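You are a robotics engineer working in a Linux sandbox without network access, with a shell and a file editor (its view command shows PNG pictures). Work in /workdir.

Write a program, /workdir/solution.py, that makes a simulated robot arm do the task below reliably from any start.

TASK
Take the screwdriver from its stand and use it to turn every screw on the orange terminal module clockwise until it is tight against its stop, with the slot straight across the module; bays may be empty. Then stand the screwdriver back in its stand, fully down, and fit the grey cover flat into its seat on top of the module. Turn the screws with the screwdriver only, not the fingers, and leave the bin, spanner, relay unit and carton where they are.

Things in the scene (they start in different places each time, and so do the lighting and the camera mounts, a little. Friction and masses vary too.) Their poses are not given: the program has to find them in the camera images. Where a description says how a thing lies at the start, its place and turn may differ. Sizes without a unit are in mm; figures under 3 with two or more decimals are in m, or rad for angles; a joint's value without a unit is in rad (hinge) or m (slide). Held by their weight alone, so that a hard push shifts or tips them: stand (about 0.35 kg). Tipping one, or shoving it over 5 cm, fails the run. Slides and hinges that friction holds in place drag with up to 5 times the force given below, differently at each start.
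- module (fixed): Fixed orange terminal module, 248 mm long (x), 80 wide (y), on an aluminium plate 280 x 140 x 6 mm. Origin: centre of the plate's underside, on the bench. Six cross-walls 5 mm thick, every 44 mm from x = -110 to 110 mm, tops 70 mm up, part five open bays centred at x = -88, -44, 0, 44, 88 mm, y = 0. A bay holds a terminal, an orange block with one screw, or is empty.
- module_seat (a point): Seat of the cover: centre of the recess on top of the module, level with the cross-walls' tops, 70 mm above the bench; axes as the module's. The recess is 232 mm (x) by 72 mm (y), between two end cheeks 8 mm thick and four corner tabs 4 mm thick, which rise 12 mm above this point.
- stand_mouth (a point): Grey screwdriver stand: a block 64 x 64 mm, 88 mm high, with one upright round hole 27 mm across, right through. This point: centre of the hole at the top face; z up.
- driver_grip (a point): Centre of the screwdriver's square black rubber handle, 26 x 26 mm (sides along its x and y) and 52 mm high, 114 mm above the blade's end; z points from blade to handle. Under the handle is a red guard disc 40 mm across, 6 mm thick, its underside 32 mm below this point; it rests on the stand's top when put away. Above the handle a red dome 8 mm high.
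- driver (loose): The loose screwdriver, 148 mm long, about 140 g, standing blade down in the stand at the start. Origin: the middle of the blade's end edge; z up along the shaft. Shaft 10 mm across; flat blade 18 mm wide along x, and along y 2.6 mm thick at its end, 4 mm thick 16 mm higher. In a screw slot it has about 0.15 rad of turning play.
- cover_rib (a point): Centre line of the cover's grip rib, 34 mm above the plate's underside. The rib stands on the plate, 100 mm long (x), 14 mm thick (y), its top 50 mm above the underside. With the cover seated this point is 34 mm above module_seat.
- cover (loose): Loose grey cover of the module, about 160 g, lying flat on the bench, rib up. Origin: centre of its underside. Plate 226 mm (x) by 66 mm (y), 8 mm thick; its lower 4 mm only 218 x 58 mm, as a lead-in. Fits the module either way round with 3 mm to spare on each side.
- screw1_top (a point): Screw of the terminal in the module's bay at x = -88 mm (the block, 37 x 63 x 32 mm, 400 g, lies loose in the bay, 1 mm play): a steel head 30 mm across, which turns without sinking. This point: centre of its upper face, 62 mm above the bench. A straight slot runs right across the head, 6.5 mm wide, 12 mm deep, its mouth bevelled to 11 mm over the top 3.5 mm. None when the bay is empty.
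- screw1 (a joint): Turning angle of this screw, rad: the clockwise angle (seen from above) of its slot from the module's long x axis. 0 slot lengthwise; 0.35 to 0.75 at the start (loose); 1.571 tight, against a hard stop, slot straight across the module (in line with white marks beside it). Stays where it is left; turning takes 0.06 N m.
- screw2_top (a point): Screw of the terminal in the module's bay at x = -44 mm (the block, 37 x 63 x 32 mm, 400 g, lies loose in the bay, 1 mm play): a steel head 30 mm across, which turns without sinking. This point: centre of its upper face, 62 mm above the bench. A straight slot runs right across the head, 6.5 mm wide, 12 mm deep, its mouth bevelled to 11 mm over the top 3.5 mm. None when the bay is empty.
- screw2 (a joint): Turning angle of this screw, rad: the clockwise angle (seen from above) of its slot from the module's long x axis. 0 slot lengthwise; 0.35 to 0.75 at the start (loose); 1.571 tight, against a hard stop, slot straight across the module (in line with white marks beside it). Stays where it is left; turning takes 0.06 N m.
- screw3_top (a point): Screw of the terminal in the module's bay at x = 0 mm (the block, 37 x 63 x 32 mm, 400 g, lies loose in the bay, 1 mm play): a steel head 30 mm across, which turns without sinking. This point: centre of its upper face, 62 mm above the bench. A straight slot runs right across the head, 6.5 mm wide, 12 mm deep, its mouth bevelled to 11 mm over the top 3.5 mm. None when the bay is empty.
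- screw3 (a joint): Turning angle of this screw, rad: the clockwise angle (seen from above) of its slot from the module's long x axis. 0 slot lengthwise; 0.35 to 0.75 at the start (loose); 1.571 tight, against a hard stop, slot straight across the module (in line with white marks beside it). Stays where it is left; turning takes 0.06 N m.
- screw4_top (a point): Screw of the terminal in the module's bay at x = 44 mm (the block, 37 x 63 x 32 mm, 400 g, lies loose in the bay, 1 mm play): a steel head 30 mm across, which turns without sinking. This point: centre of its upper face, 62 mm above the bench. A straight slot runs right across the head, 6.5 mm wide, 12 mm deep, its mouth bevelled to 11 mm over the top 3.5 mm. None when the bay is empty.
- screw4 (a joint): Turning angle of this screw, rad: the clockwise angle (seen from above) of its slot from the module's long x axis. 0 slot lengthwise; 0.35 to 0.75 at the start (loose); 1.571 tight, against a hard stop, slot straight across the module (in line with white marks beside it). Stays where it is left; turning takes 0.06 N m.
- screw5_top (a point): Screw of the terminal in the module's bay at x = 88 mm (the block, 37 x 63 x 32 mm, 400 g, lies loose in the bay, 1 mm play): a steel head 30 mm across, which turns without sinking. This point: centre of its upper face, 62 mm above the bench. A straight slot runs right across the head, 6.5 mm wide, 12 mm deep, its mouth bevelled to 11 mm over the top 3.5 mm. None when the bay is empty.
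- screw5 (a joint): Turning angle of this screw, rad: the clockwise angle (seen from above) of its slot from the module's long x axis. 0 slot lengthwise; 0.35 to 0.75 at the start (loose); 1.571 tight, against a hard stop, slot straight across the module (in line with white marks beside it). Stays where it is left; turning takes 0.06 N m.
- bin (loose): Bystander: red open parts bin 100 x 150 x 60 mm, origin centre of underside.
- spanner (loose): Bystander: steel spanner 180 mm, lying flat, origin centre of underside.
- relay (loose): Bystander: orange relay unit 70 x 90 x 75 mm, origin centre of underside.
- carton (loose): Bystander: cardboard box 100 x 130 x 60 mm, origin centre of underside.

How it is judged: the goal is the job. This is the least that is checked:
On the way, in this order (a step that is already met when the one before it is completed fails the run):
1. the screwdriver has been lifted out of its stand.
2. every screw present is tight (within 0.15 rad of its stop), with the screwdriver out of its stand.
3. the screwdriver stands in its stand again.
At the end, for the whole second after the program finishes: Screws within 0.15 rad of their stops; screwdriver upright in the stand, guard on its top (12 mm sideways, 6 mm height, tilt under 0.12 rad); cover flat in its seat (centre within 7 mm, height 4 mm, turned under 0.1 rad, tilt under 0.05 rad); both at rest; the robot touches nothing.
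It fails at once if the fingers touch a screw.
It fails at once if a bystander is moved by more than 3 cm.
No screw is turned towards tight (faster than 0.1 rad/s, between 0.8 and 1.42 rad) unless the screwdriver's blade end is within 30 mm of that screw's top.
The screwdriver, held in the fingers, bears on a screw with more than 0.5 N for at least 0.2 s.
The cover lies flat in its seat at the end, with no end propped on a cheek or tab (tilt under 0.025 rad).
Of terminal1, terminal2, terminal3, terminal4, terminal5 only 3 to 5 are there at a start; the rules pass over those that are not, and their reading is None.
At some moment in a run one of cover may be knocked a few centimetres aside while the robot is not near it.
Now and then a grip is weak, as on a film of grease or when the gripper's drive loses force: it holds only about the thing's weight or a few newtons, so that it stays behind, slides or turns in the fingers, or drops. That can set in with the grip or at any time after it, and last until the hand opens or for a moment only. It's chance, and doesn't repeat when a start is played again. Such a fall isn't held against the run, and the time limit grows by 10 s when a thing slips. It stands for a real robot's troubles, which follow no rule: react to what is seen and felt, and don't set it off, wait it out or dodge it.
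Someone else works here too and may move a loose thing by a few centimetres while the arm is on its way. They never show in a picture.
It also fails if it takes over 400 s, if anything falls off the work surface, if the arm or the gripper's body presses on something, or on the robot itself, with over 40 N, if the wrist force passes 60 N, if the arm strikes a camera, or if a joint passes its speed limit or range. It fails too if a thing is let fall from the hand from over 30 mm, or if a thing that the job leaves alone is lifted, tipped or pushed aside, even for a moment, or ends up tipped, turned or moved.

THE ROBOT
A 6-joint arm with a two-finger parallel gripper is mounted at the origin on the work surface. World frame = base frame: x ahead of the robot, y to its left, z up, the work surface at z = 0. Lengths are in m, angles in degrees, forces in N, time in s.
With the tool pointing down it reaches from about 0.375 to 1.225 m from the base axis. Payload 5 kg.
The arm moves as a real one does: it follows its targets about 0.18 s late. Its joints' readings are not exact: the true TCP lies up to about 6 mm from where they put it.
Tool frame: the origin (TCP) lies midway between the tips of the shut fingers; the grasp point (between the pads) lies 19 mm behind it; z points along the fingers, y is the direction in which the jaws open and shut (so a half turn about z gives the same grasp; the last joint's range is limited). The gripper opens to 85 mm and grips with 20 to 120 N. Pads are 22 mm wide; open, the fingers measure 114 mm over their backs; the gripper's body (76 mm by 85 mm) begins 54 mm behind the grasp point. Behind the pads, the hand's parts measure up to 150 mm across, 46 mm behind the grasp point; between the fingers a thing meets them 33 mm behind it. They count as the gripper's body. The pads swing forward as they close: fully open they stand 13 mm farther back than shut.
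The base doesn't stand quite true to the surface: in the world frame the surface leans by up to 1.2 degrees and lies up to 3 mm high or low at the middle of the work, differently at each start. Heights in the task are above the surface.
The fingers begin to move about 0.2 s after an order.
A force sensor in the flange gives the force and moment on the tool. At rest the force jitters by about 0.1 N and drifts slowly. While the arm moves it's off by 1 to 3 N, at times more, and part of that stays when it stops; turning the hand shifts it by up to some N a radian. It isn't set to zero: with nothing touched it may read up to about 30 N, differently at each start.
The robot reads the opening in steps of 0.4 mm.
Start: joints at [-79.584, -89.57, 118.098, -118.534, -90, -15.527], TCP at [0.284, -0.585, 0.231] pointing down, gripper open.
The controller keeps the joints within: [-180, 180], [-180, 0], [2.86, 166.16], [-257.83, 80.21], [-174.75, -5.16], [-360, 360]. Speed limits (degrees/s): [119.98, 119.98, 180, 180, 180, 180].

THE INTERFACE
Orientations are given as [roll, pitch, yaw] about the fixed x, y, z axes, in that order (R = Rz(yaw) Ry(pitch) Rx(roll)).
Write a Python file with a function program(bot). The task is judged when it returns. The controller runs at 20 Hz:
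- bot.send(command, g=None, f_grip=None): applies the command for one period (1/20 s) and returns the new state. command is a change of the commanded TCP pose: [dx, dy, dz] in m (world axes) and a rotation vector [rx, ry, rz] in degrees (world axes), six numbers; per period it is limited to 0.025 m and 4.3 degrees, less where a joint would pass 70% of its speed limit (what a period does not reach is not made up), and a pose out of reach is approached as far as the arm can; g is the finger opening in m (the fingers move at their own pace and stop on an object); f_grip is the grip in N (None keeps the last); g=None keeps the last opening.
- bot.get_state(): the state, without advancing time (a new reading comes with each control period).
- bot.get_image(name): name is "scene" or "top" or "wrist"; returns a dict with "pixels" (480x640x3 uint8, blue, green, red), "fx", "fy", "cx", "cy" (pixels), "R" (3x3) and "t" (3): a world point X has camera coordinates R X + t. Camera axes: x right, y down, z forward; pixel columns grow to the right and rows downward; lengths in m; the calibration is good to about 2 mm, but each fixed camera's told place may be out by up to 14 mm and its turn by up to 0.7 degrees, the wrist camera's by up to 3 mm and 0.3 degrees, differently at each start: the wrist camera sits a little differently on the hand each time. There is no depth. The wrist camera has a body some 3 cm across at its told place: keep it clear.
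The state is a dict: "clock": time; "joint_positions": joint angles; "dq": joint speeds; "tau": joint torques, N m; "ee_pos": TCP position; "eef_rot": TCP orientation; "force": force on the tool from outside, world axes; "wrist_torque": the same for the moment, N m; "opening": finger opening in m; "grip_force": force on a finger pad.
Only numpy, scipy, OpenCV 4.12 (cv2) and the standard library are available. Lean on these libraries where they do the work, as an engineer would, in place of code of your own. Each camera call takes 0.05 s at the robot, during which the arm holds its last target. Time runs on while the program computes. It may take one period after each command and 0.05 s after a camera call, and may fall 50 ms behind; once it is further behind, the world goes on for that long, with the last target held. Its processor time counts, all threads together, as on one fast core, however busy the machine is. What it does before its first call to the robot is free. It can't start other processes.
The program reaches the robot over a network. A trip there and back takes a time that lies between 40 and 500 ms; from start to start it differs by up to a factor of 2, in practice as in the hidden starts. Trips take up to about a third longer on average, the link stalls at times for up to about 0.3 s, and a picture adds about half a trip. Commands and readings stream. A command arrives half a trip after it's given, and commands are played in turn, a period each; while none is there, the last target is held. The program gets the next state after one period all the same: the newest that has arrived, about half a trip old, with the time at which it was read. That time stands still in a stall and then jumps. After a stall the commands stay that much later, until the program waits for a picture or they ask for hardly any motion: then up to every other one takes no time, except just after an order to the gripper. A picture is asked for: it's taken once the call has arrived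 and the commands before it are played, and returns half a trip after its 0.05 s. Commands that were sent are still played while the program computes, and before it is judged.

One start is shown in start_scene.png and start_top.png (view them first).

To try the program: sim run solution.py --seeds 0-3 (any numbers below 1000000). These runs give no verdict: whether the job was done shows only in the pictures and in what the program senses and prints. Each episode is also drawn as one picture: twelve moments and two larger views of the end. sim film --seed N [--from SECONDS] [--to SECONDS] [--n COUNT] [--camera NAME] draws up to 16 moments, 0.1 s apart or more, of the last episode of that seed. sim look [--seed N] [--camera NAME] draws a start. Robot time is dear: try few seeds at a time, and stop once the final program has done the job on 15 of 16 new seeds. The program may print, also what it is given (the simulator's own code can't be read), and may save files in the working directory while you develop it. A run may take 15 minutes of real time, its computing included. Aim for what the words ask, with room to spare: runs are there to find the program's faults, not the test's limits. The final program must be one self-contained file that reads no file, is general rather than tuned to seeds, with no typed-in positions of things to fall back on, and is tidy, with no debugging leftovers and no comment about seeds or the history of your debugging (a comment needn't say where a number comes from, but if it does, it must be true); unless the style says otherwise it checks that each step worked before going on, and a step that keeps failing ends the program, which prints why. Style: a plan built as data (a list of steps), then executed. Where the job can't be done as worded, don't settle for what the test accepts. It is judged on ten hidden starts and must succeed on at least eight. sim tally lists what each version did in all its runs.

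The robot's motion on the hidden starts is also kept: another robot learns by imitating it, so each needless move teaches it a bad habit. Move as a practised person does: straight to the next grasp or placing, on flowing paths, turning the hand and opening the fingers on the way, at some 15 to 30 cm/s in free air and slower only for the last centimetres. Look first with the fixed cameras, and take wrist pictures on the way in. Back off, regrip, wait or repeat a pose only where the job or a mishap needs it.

View /workdir/start_scene.png

View /workdir/start_top.png

```bash
cd /workdir; ls -la; sim --help; sim run --help; sim look --help; sim film --help; nproc; python3 -V
```

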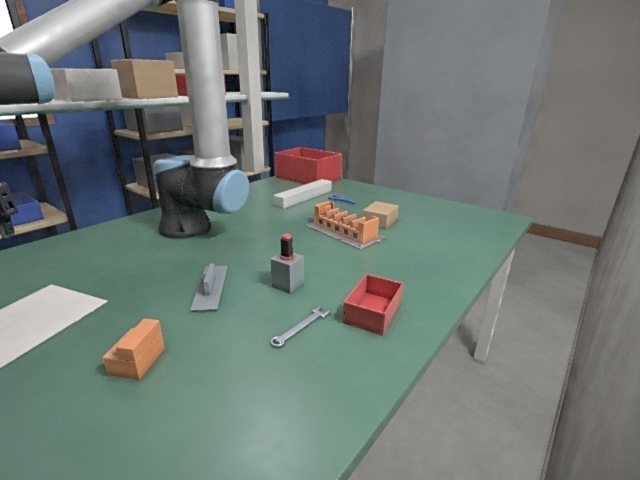

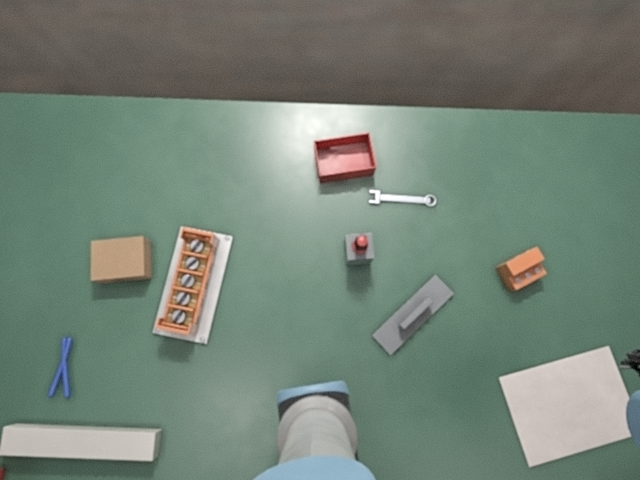

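```text
total 768
drwxr-xr-x  3 agent agent   4096 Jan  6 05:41 .
drwxr-xr-x 23 root  root    4096 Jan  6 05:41 ..
drwxr-xr-x  2 agent agent   4096 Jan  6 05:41 pics
-rw-r--r--  1 agent agent 376555 Jan  1  1970 start_scene.png
-rw-r--r--  1 agent agent 396647 Jan  1  1970 start_top.png
usage: sim [-h] {run,look,film,tally} ...

positional arguments:
  {run,look,film,tally}

options:
  -h, --help            show this help message and exit
usage: sim run [-h] [--seeds SEEDS] [--film] program

positional arguments:
  program

options:
  -h, --help     show this help message and exit
  --seeds SEEDS
  --film
usage: sim look [-h] [--seed SEED] [--camera CAMERA]

options:
  -h, --help       show this help message and exit
  --seed SEED
  --camera CAMERA
usage: sim film [-h] [--seed SEED] [--from START] [--to STOP] [--n N]
                [--camera CAMERA]

options:
  -h, --help       show this help message and exit
  --seed SEED
  --from START
  --to STOP
  --n N
  --camera CAMERA
4
Python 3.13.15
```

```bash
cd /workdir; for s in 1 2 3 4 5 6 7 8; do sim look --seed $s --camera top; done; sim look --seed 1 --camera wrist; ls pics; python3 -c "import cv2,scipy,numpy;print(cv2.__version__,scipy.__version__,numpy.__version__)"; pip list 2>/dev/null
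```

```text
picture: /workdir/pics/look_1.png
picture: /workdir/pics/look_2.png
picture: /workdir/pics/look_3.png
picture: /workdir/pics/look_4.png
picture: /workdir/pics/look_5.png
picture: /workdir/pics/look_6.png
picture: /workdir/pics/look_7.png
picture: /workdir/pics/look_8.png
picture: /workdir/pics/look_9.png
look_1.png
look_2.png
look_3.png
look_4.png
look_5.png
look_6.png
look_7.png
look_8.png
look_9.png
4.12.0 1.16.1 2.3.5
```

```bash
cd /workdir; python3 -c "
import cv2,numpy as np
ims=[cv2.imread(f'pics/look_{i}.png') for i in range(1,10)]
print([i.shape for i in ims])
cv2.imwrite('m.png',np.vstack([np.hstack(ims[i*3:i*3+3]) for i in range(3)]))"
```

View /workdir/m.png

```text
[(480, 640, 3), (480, 640, 3), (480, 640, 3), (480, 640, 3), (480, 640, 3), (480, 640, 3), (480, 640, 3), (480, 640, 3), (480, 640, 3)]
```

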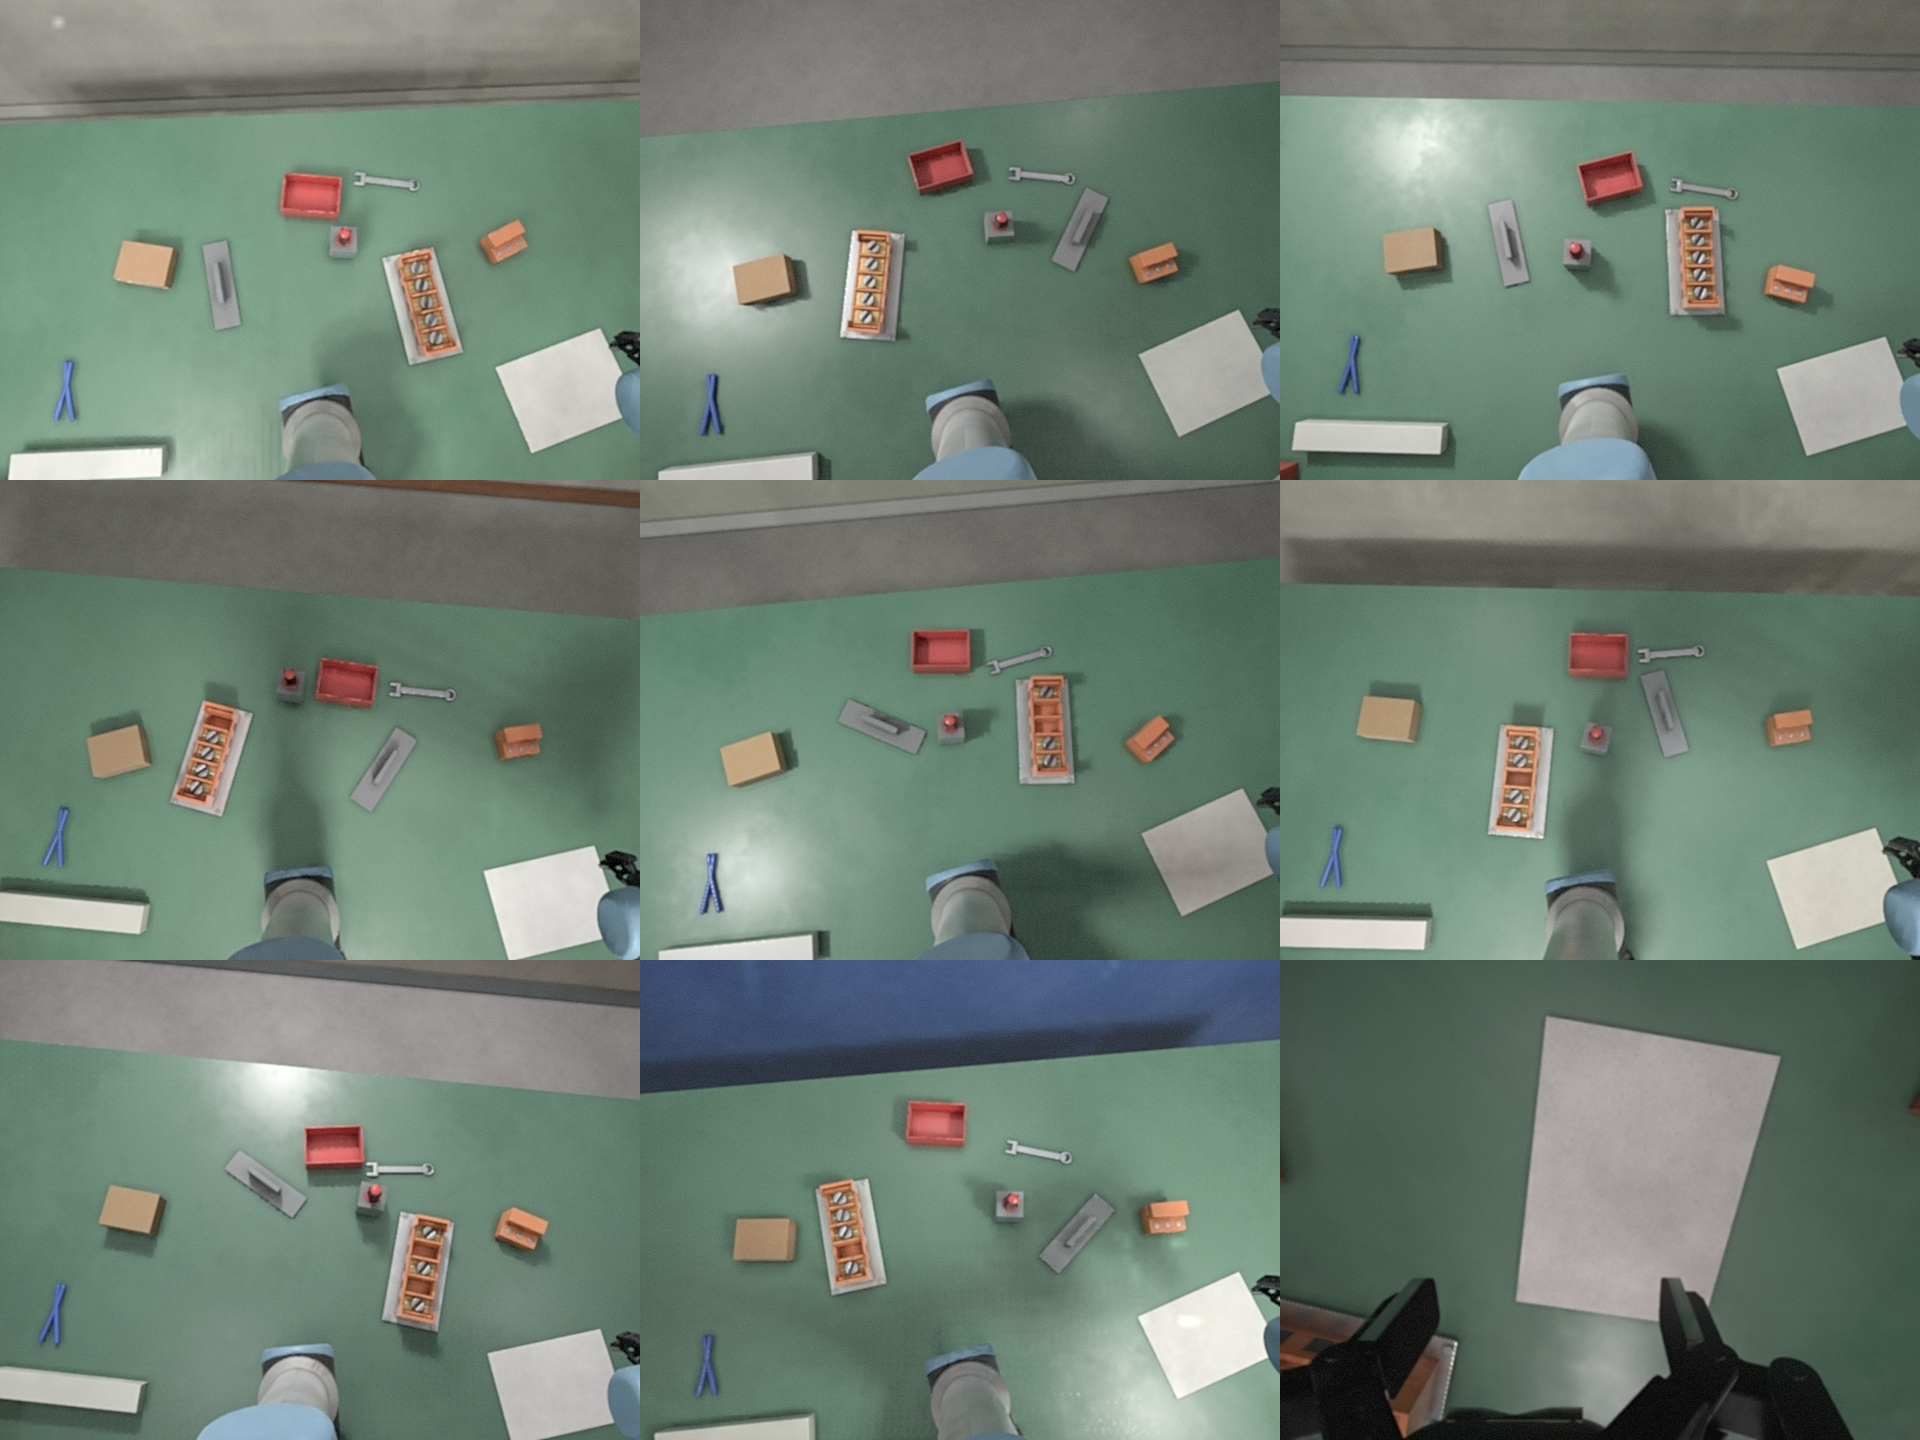

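```bash
cd /workdir; mkdir -p d; cat > probe0.py <<'E'
import numpy as np, pickle, time, os
def program(bot):
    s=bot.get_state(); print(s)
    out={'s':s}
    for n in ('top','scene','wrist'):
        im=bot.get_image(n); out[n]=im
        print(n,{k:np.round(v,4).tolist() for k,v in im.items() if k!='pixels'}, 'C',-np.array(im['R']).T@np.array(im['t']), bot.get_state()['clock'])
    pickle.dump(out,open('d/start_%d.pk'%(time.time_ns()),'wb'))
E
time sim run probe0.py --seeds 1-2; ls d pics
```

```text
seed 1: ran (3.04 s)
  peaks (forces smoothed over 0.04 s; joint_speed as a share of its limit): {'wrist_N': 0.03, 'joint_speed': 0.0}
  printed:
    {'clock': 0.0, 'joint_positions': array([ -79.58363724,  -89.56996629,  118.09826125, -118.53428499,
            -89.99992134,  -15.52660343]), 'dq': array([-0.02336779,  0.02232729, -0.0872864 , -0.01962656,  0.15070555,
            0.08668567]), 'tau': array([ 6.50958091e-01, -4.20254702e+01, -4.16493068e+01, -4.13237010e+00,
            3.24953336e-02,  4.20970950e-03]), 'ee_pos': array([ 0.28436811, -0.58452031,  0.23133985]), 'eef_rot': array([ 1.79998472e+02, -5.79248051e-03, -6.40570337e+01]), 'force': array([ 0.54521469, -5.52734463, -2.24138851]), 'wrist_torque': array([ 0.01504965,  0.00744998, -0.00416301]), 'grip_force': 0.0, 'opening': 0.085344}
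    top {'fx': 473.1019, 'fy': 473.1019, 'cx': 317.3543, 'cy': 236.3957, 'R': [[-0.0389, -0.9992, -0.0132], [-0.977, 0.0408, -0.2095], [0.2099, 0.0048, -0.9777]], 't': [0.0651, 0.6053, 1.1295]} C [0.35686461 0.03494437 1.23199906] 0.375
    scene {'fx': 367.1589, 'fy': 367.1589, 'cx': 312.4864, 'cy': 238.6462, 'R': [[0.7972, 0.6037, -0.0029], [0.2505, -0.335, -0.9083], [-0.5493, 0.7234, -0.4183]], 't': [-0.5009, -0.0619, 1.3752]} C [ 1.1701818  -0.71310368  0.51758323] 1.0
    wrist {'fx': 388.505, 'fy': 388.505, 'cx': 317.9313, 'cy': 236.7236, 'R': [[-0.8993, -0.4373, 0.0], [-0.4132, 0.8497, 0.3276], [-0.1433, 0.2946, -0.9448]], 't': [-0.0177, 0.5709, 0.5936]} C [ 0.30501994 -0.66765935  0.37386962] 1.5667
seed 2: ran (2.59 s)
  peaks (forces smoothed over 0.04 s; joint_speed as a share of its limit): {'wrist_N': 0.03, 'joint_speed': 0.0}
  printed:
    {'clock': 0.0, 'joint_positions': array([ -79.58212365,  -89.56992728,  118.09898823, -118.53325565,
            -90.00115352,  -15.52568941]), 'dq': array([-0.01828245, -0.04243624,  0.06811682,  0.03292851,  0.09882406,
           -0.08991797]), 'tau': array([-6.69826084e-01, -4.12070482e+01, -4.18971062e+01, -4.15569741e+00,
           -1.81383946e-02, -3.13088821e-03]), 'ee_pos': array([ 0.28437519, -0.58450181,  0.23132938]), 'eef_rot': array([ 1.79997766e+02, -3.73287214e-03, -6.40564342e+01]), 'force': array([-0.24093336, -1.6250889 , -7.56256649]), 'wrist_torque': array([ 0.05354569, -0.10943585,  0.0226428 ]), 'grip_force': 0.0, 'opening': 0.085344}
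    top {'fx': 473.1019, 'fy': 473.1019, 'cx': 317.3543, 'cy': 236.3957, 'R': [[-0.0995, -0.9949, -0.0137], [-0.9685, 0.1, -0.228], [0.2282, -0.0094, -0.9736]], 't': [0.0812, 0.6194, 1.1283]} C [0.35056517 0.02949913 1.24082561] 0.2917
    scene {'fx': 367.1589, 'fy': 367.1589, 'cx': 312.4864, 'cy': 238.6462, 'R': [[0.7853, 0.619, -0.0078], [0.2725, -0.3569, -0.8935], [-0.5559, 0.6996, -0.449]], 't': [-0.4879, -0.081, 1.376]} C [ 1.17011277 -0.68956859  0.54162481] 0.7
    wrist {'fx': 388.505, 'fy': 388.505, 'cx': 317.9313, 'cy': 236.7236, 'R': [[-0.8993, -0.4373, 0.0], [-0.4132, 0.8497, 0.3276], [-0.1433, 0.2946, -0.9448]], 't': [-0.0177, 0.5709, 0.5936]} C [ 0.30501921 -0.66766162  0.37386833] 1.1417
2 run
d:
start_1799214102986204039.pk
start_1799214103632469231.pk

pics:
look_1.png
look_2.png
look_3.png
look_4.png
look_5.png
look_6.png
look_7.png
look_8.png
look_9.png

real	0m3.589s
user	0m0.027s
sys	0m0.000s
```

```bash
cd /workdir; rm d/*; cat > probe0.py <<'E'
import numpy as np, pickle, time, os
def program(bot):
    out={'s':bot.get_state()}
    for n in ('top','scene'):
        out[n]=bot.get_image(n)
    pickle.dump(out,open('d/start_%02d.pk'%len([f for f in os.listdir('d') if f.startswith('start')]),'wb'))
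E
for s in $(seq 0 23); do sim run probe0.py --seeds $s | head -1; done; ls d
python3 -c "
import cv2,numpy as np,pickle
ims=[pickle.load(open(f'd/start_{i:02d}.pk','rb'))['top']['pixels'][80:400] for i in range(9,24)]
cv2.imwrite('m.png',np.vstack([np.hstack(ims[i*3:i*3+3]) for i in range(5)]))"
```

View /workdir/m.png

```text
seed 0: ran (2.49 s)
seed 1: ran (2.47 s)
seed 2: ran (2.16 s)
seed 3: ran (1.98 s)
seed 4: ran (2.52 s)
seed 5: ran (2.12 s)
seed 6: ran (2.28 s)
seed 7: ran (2.07 s)
seed 8: ran (2.38 s)
seed 9: ran (2.26 s)
seed 10: ran (2.53 s)
seed 11: ran (2.06 s)
seed 12: ran (2.52 s)
seed 13: ran (2.48 s)
seed 14: ran (2.36 s)
seed 15: ran (2.29 s)
seed 16: ran (2.06 s)
seed 17: ran (2.24 s)
seed 18: ran (2.16 s)
seed 19: ran (2.14 s)
seed 20: ran (2.14 s)
seed 21: ran (2.01 s)
seed 22: ran (2.19 s)
seed 23: ran (2.4 s)
start_00.pk
start_01.pk
start_02.pk
start_03.pk
start_04.pk
start_05.pk
start_06.pk
start_07.pk
start_08.pk
start_09.pk
start_10.pk
start_11.pk
start_12.pk
start_13.pk
start_14.pk
start_15.pk
start_16.pk
start_17.pk
start_18.pk
start_19.pk
start_20.pk
start_21.pk
start_22.pk
start_23.pk
```

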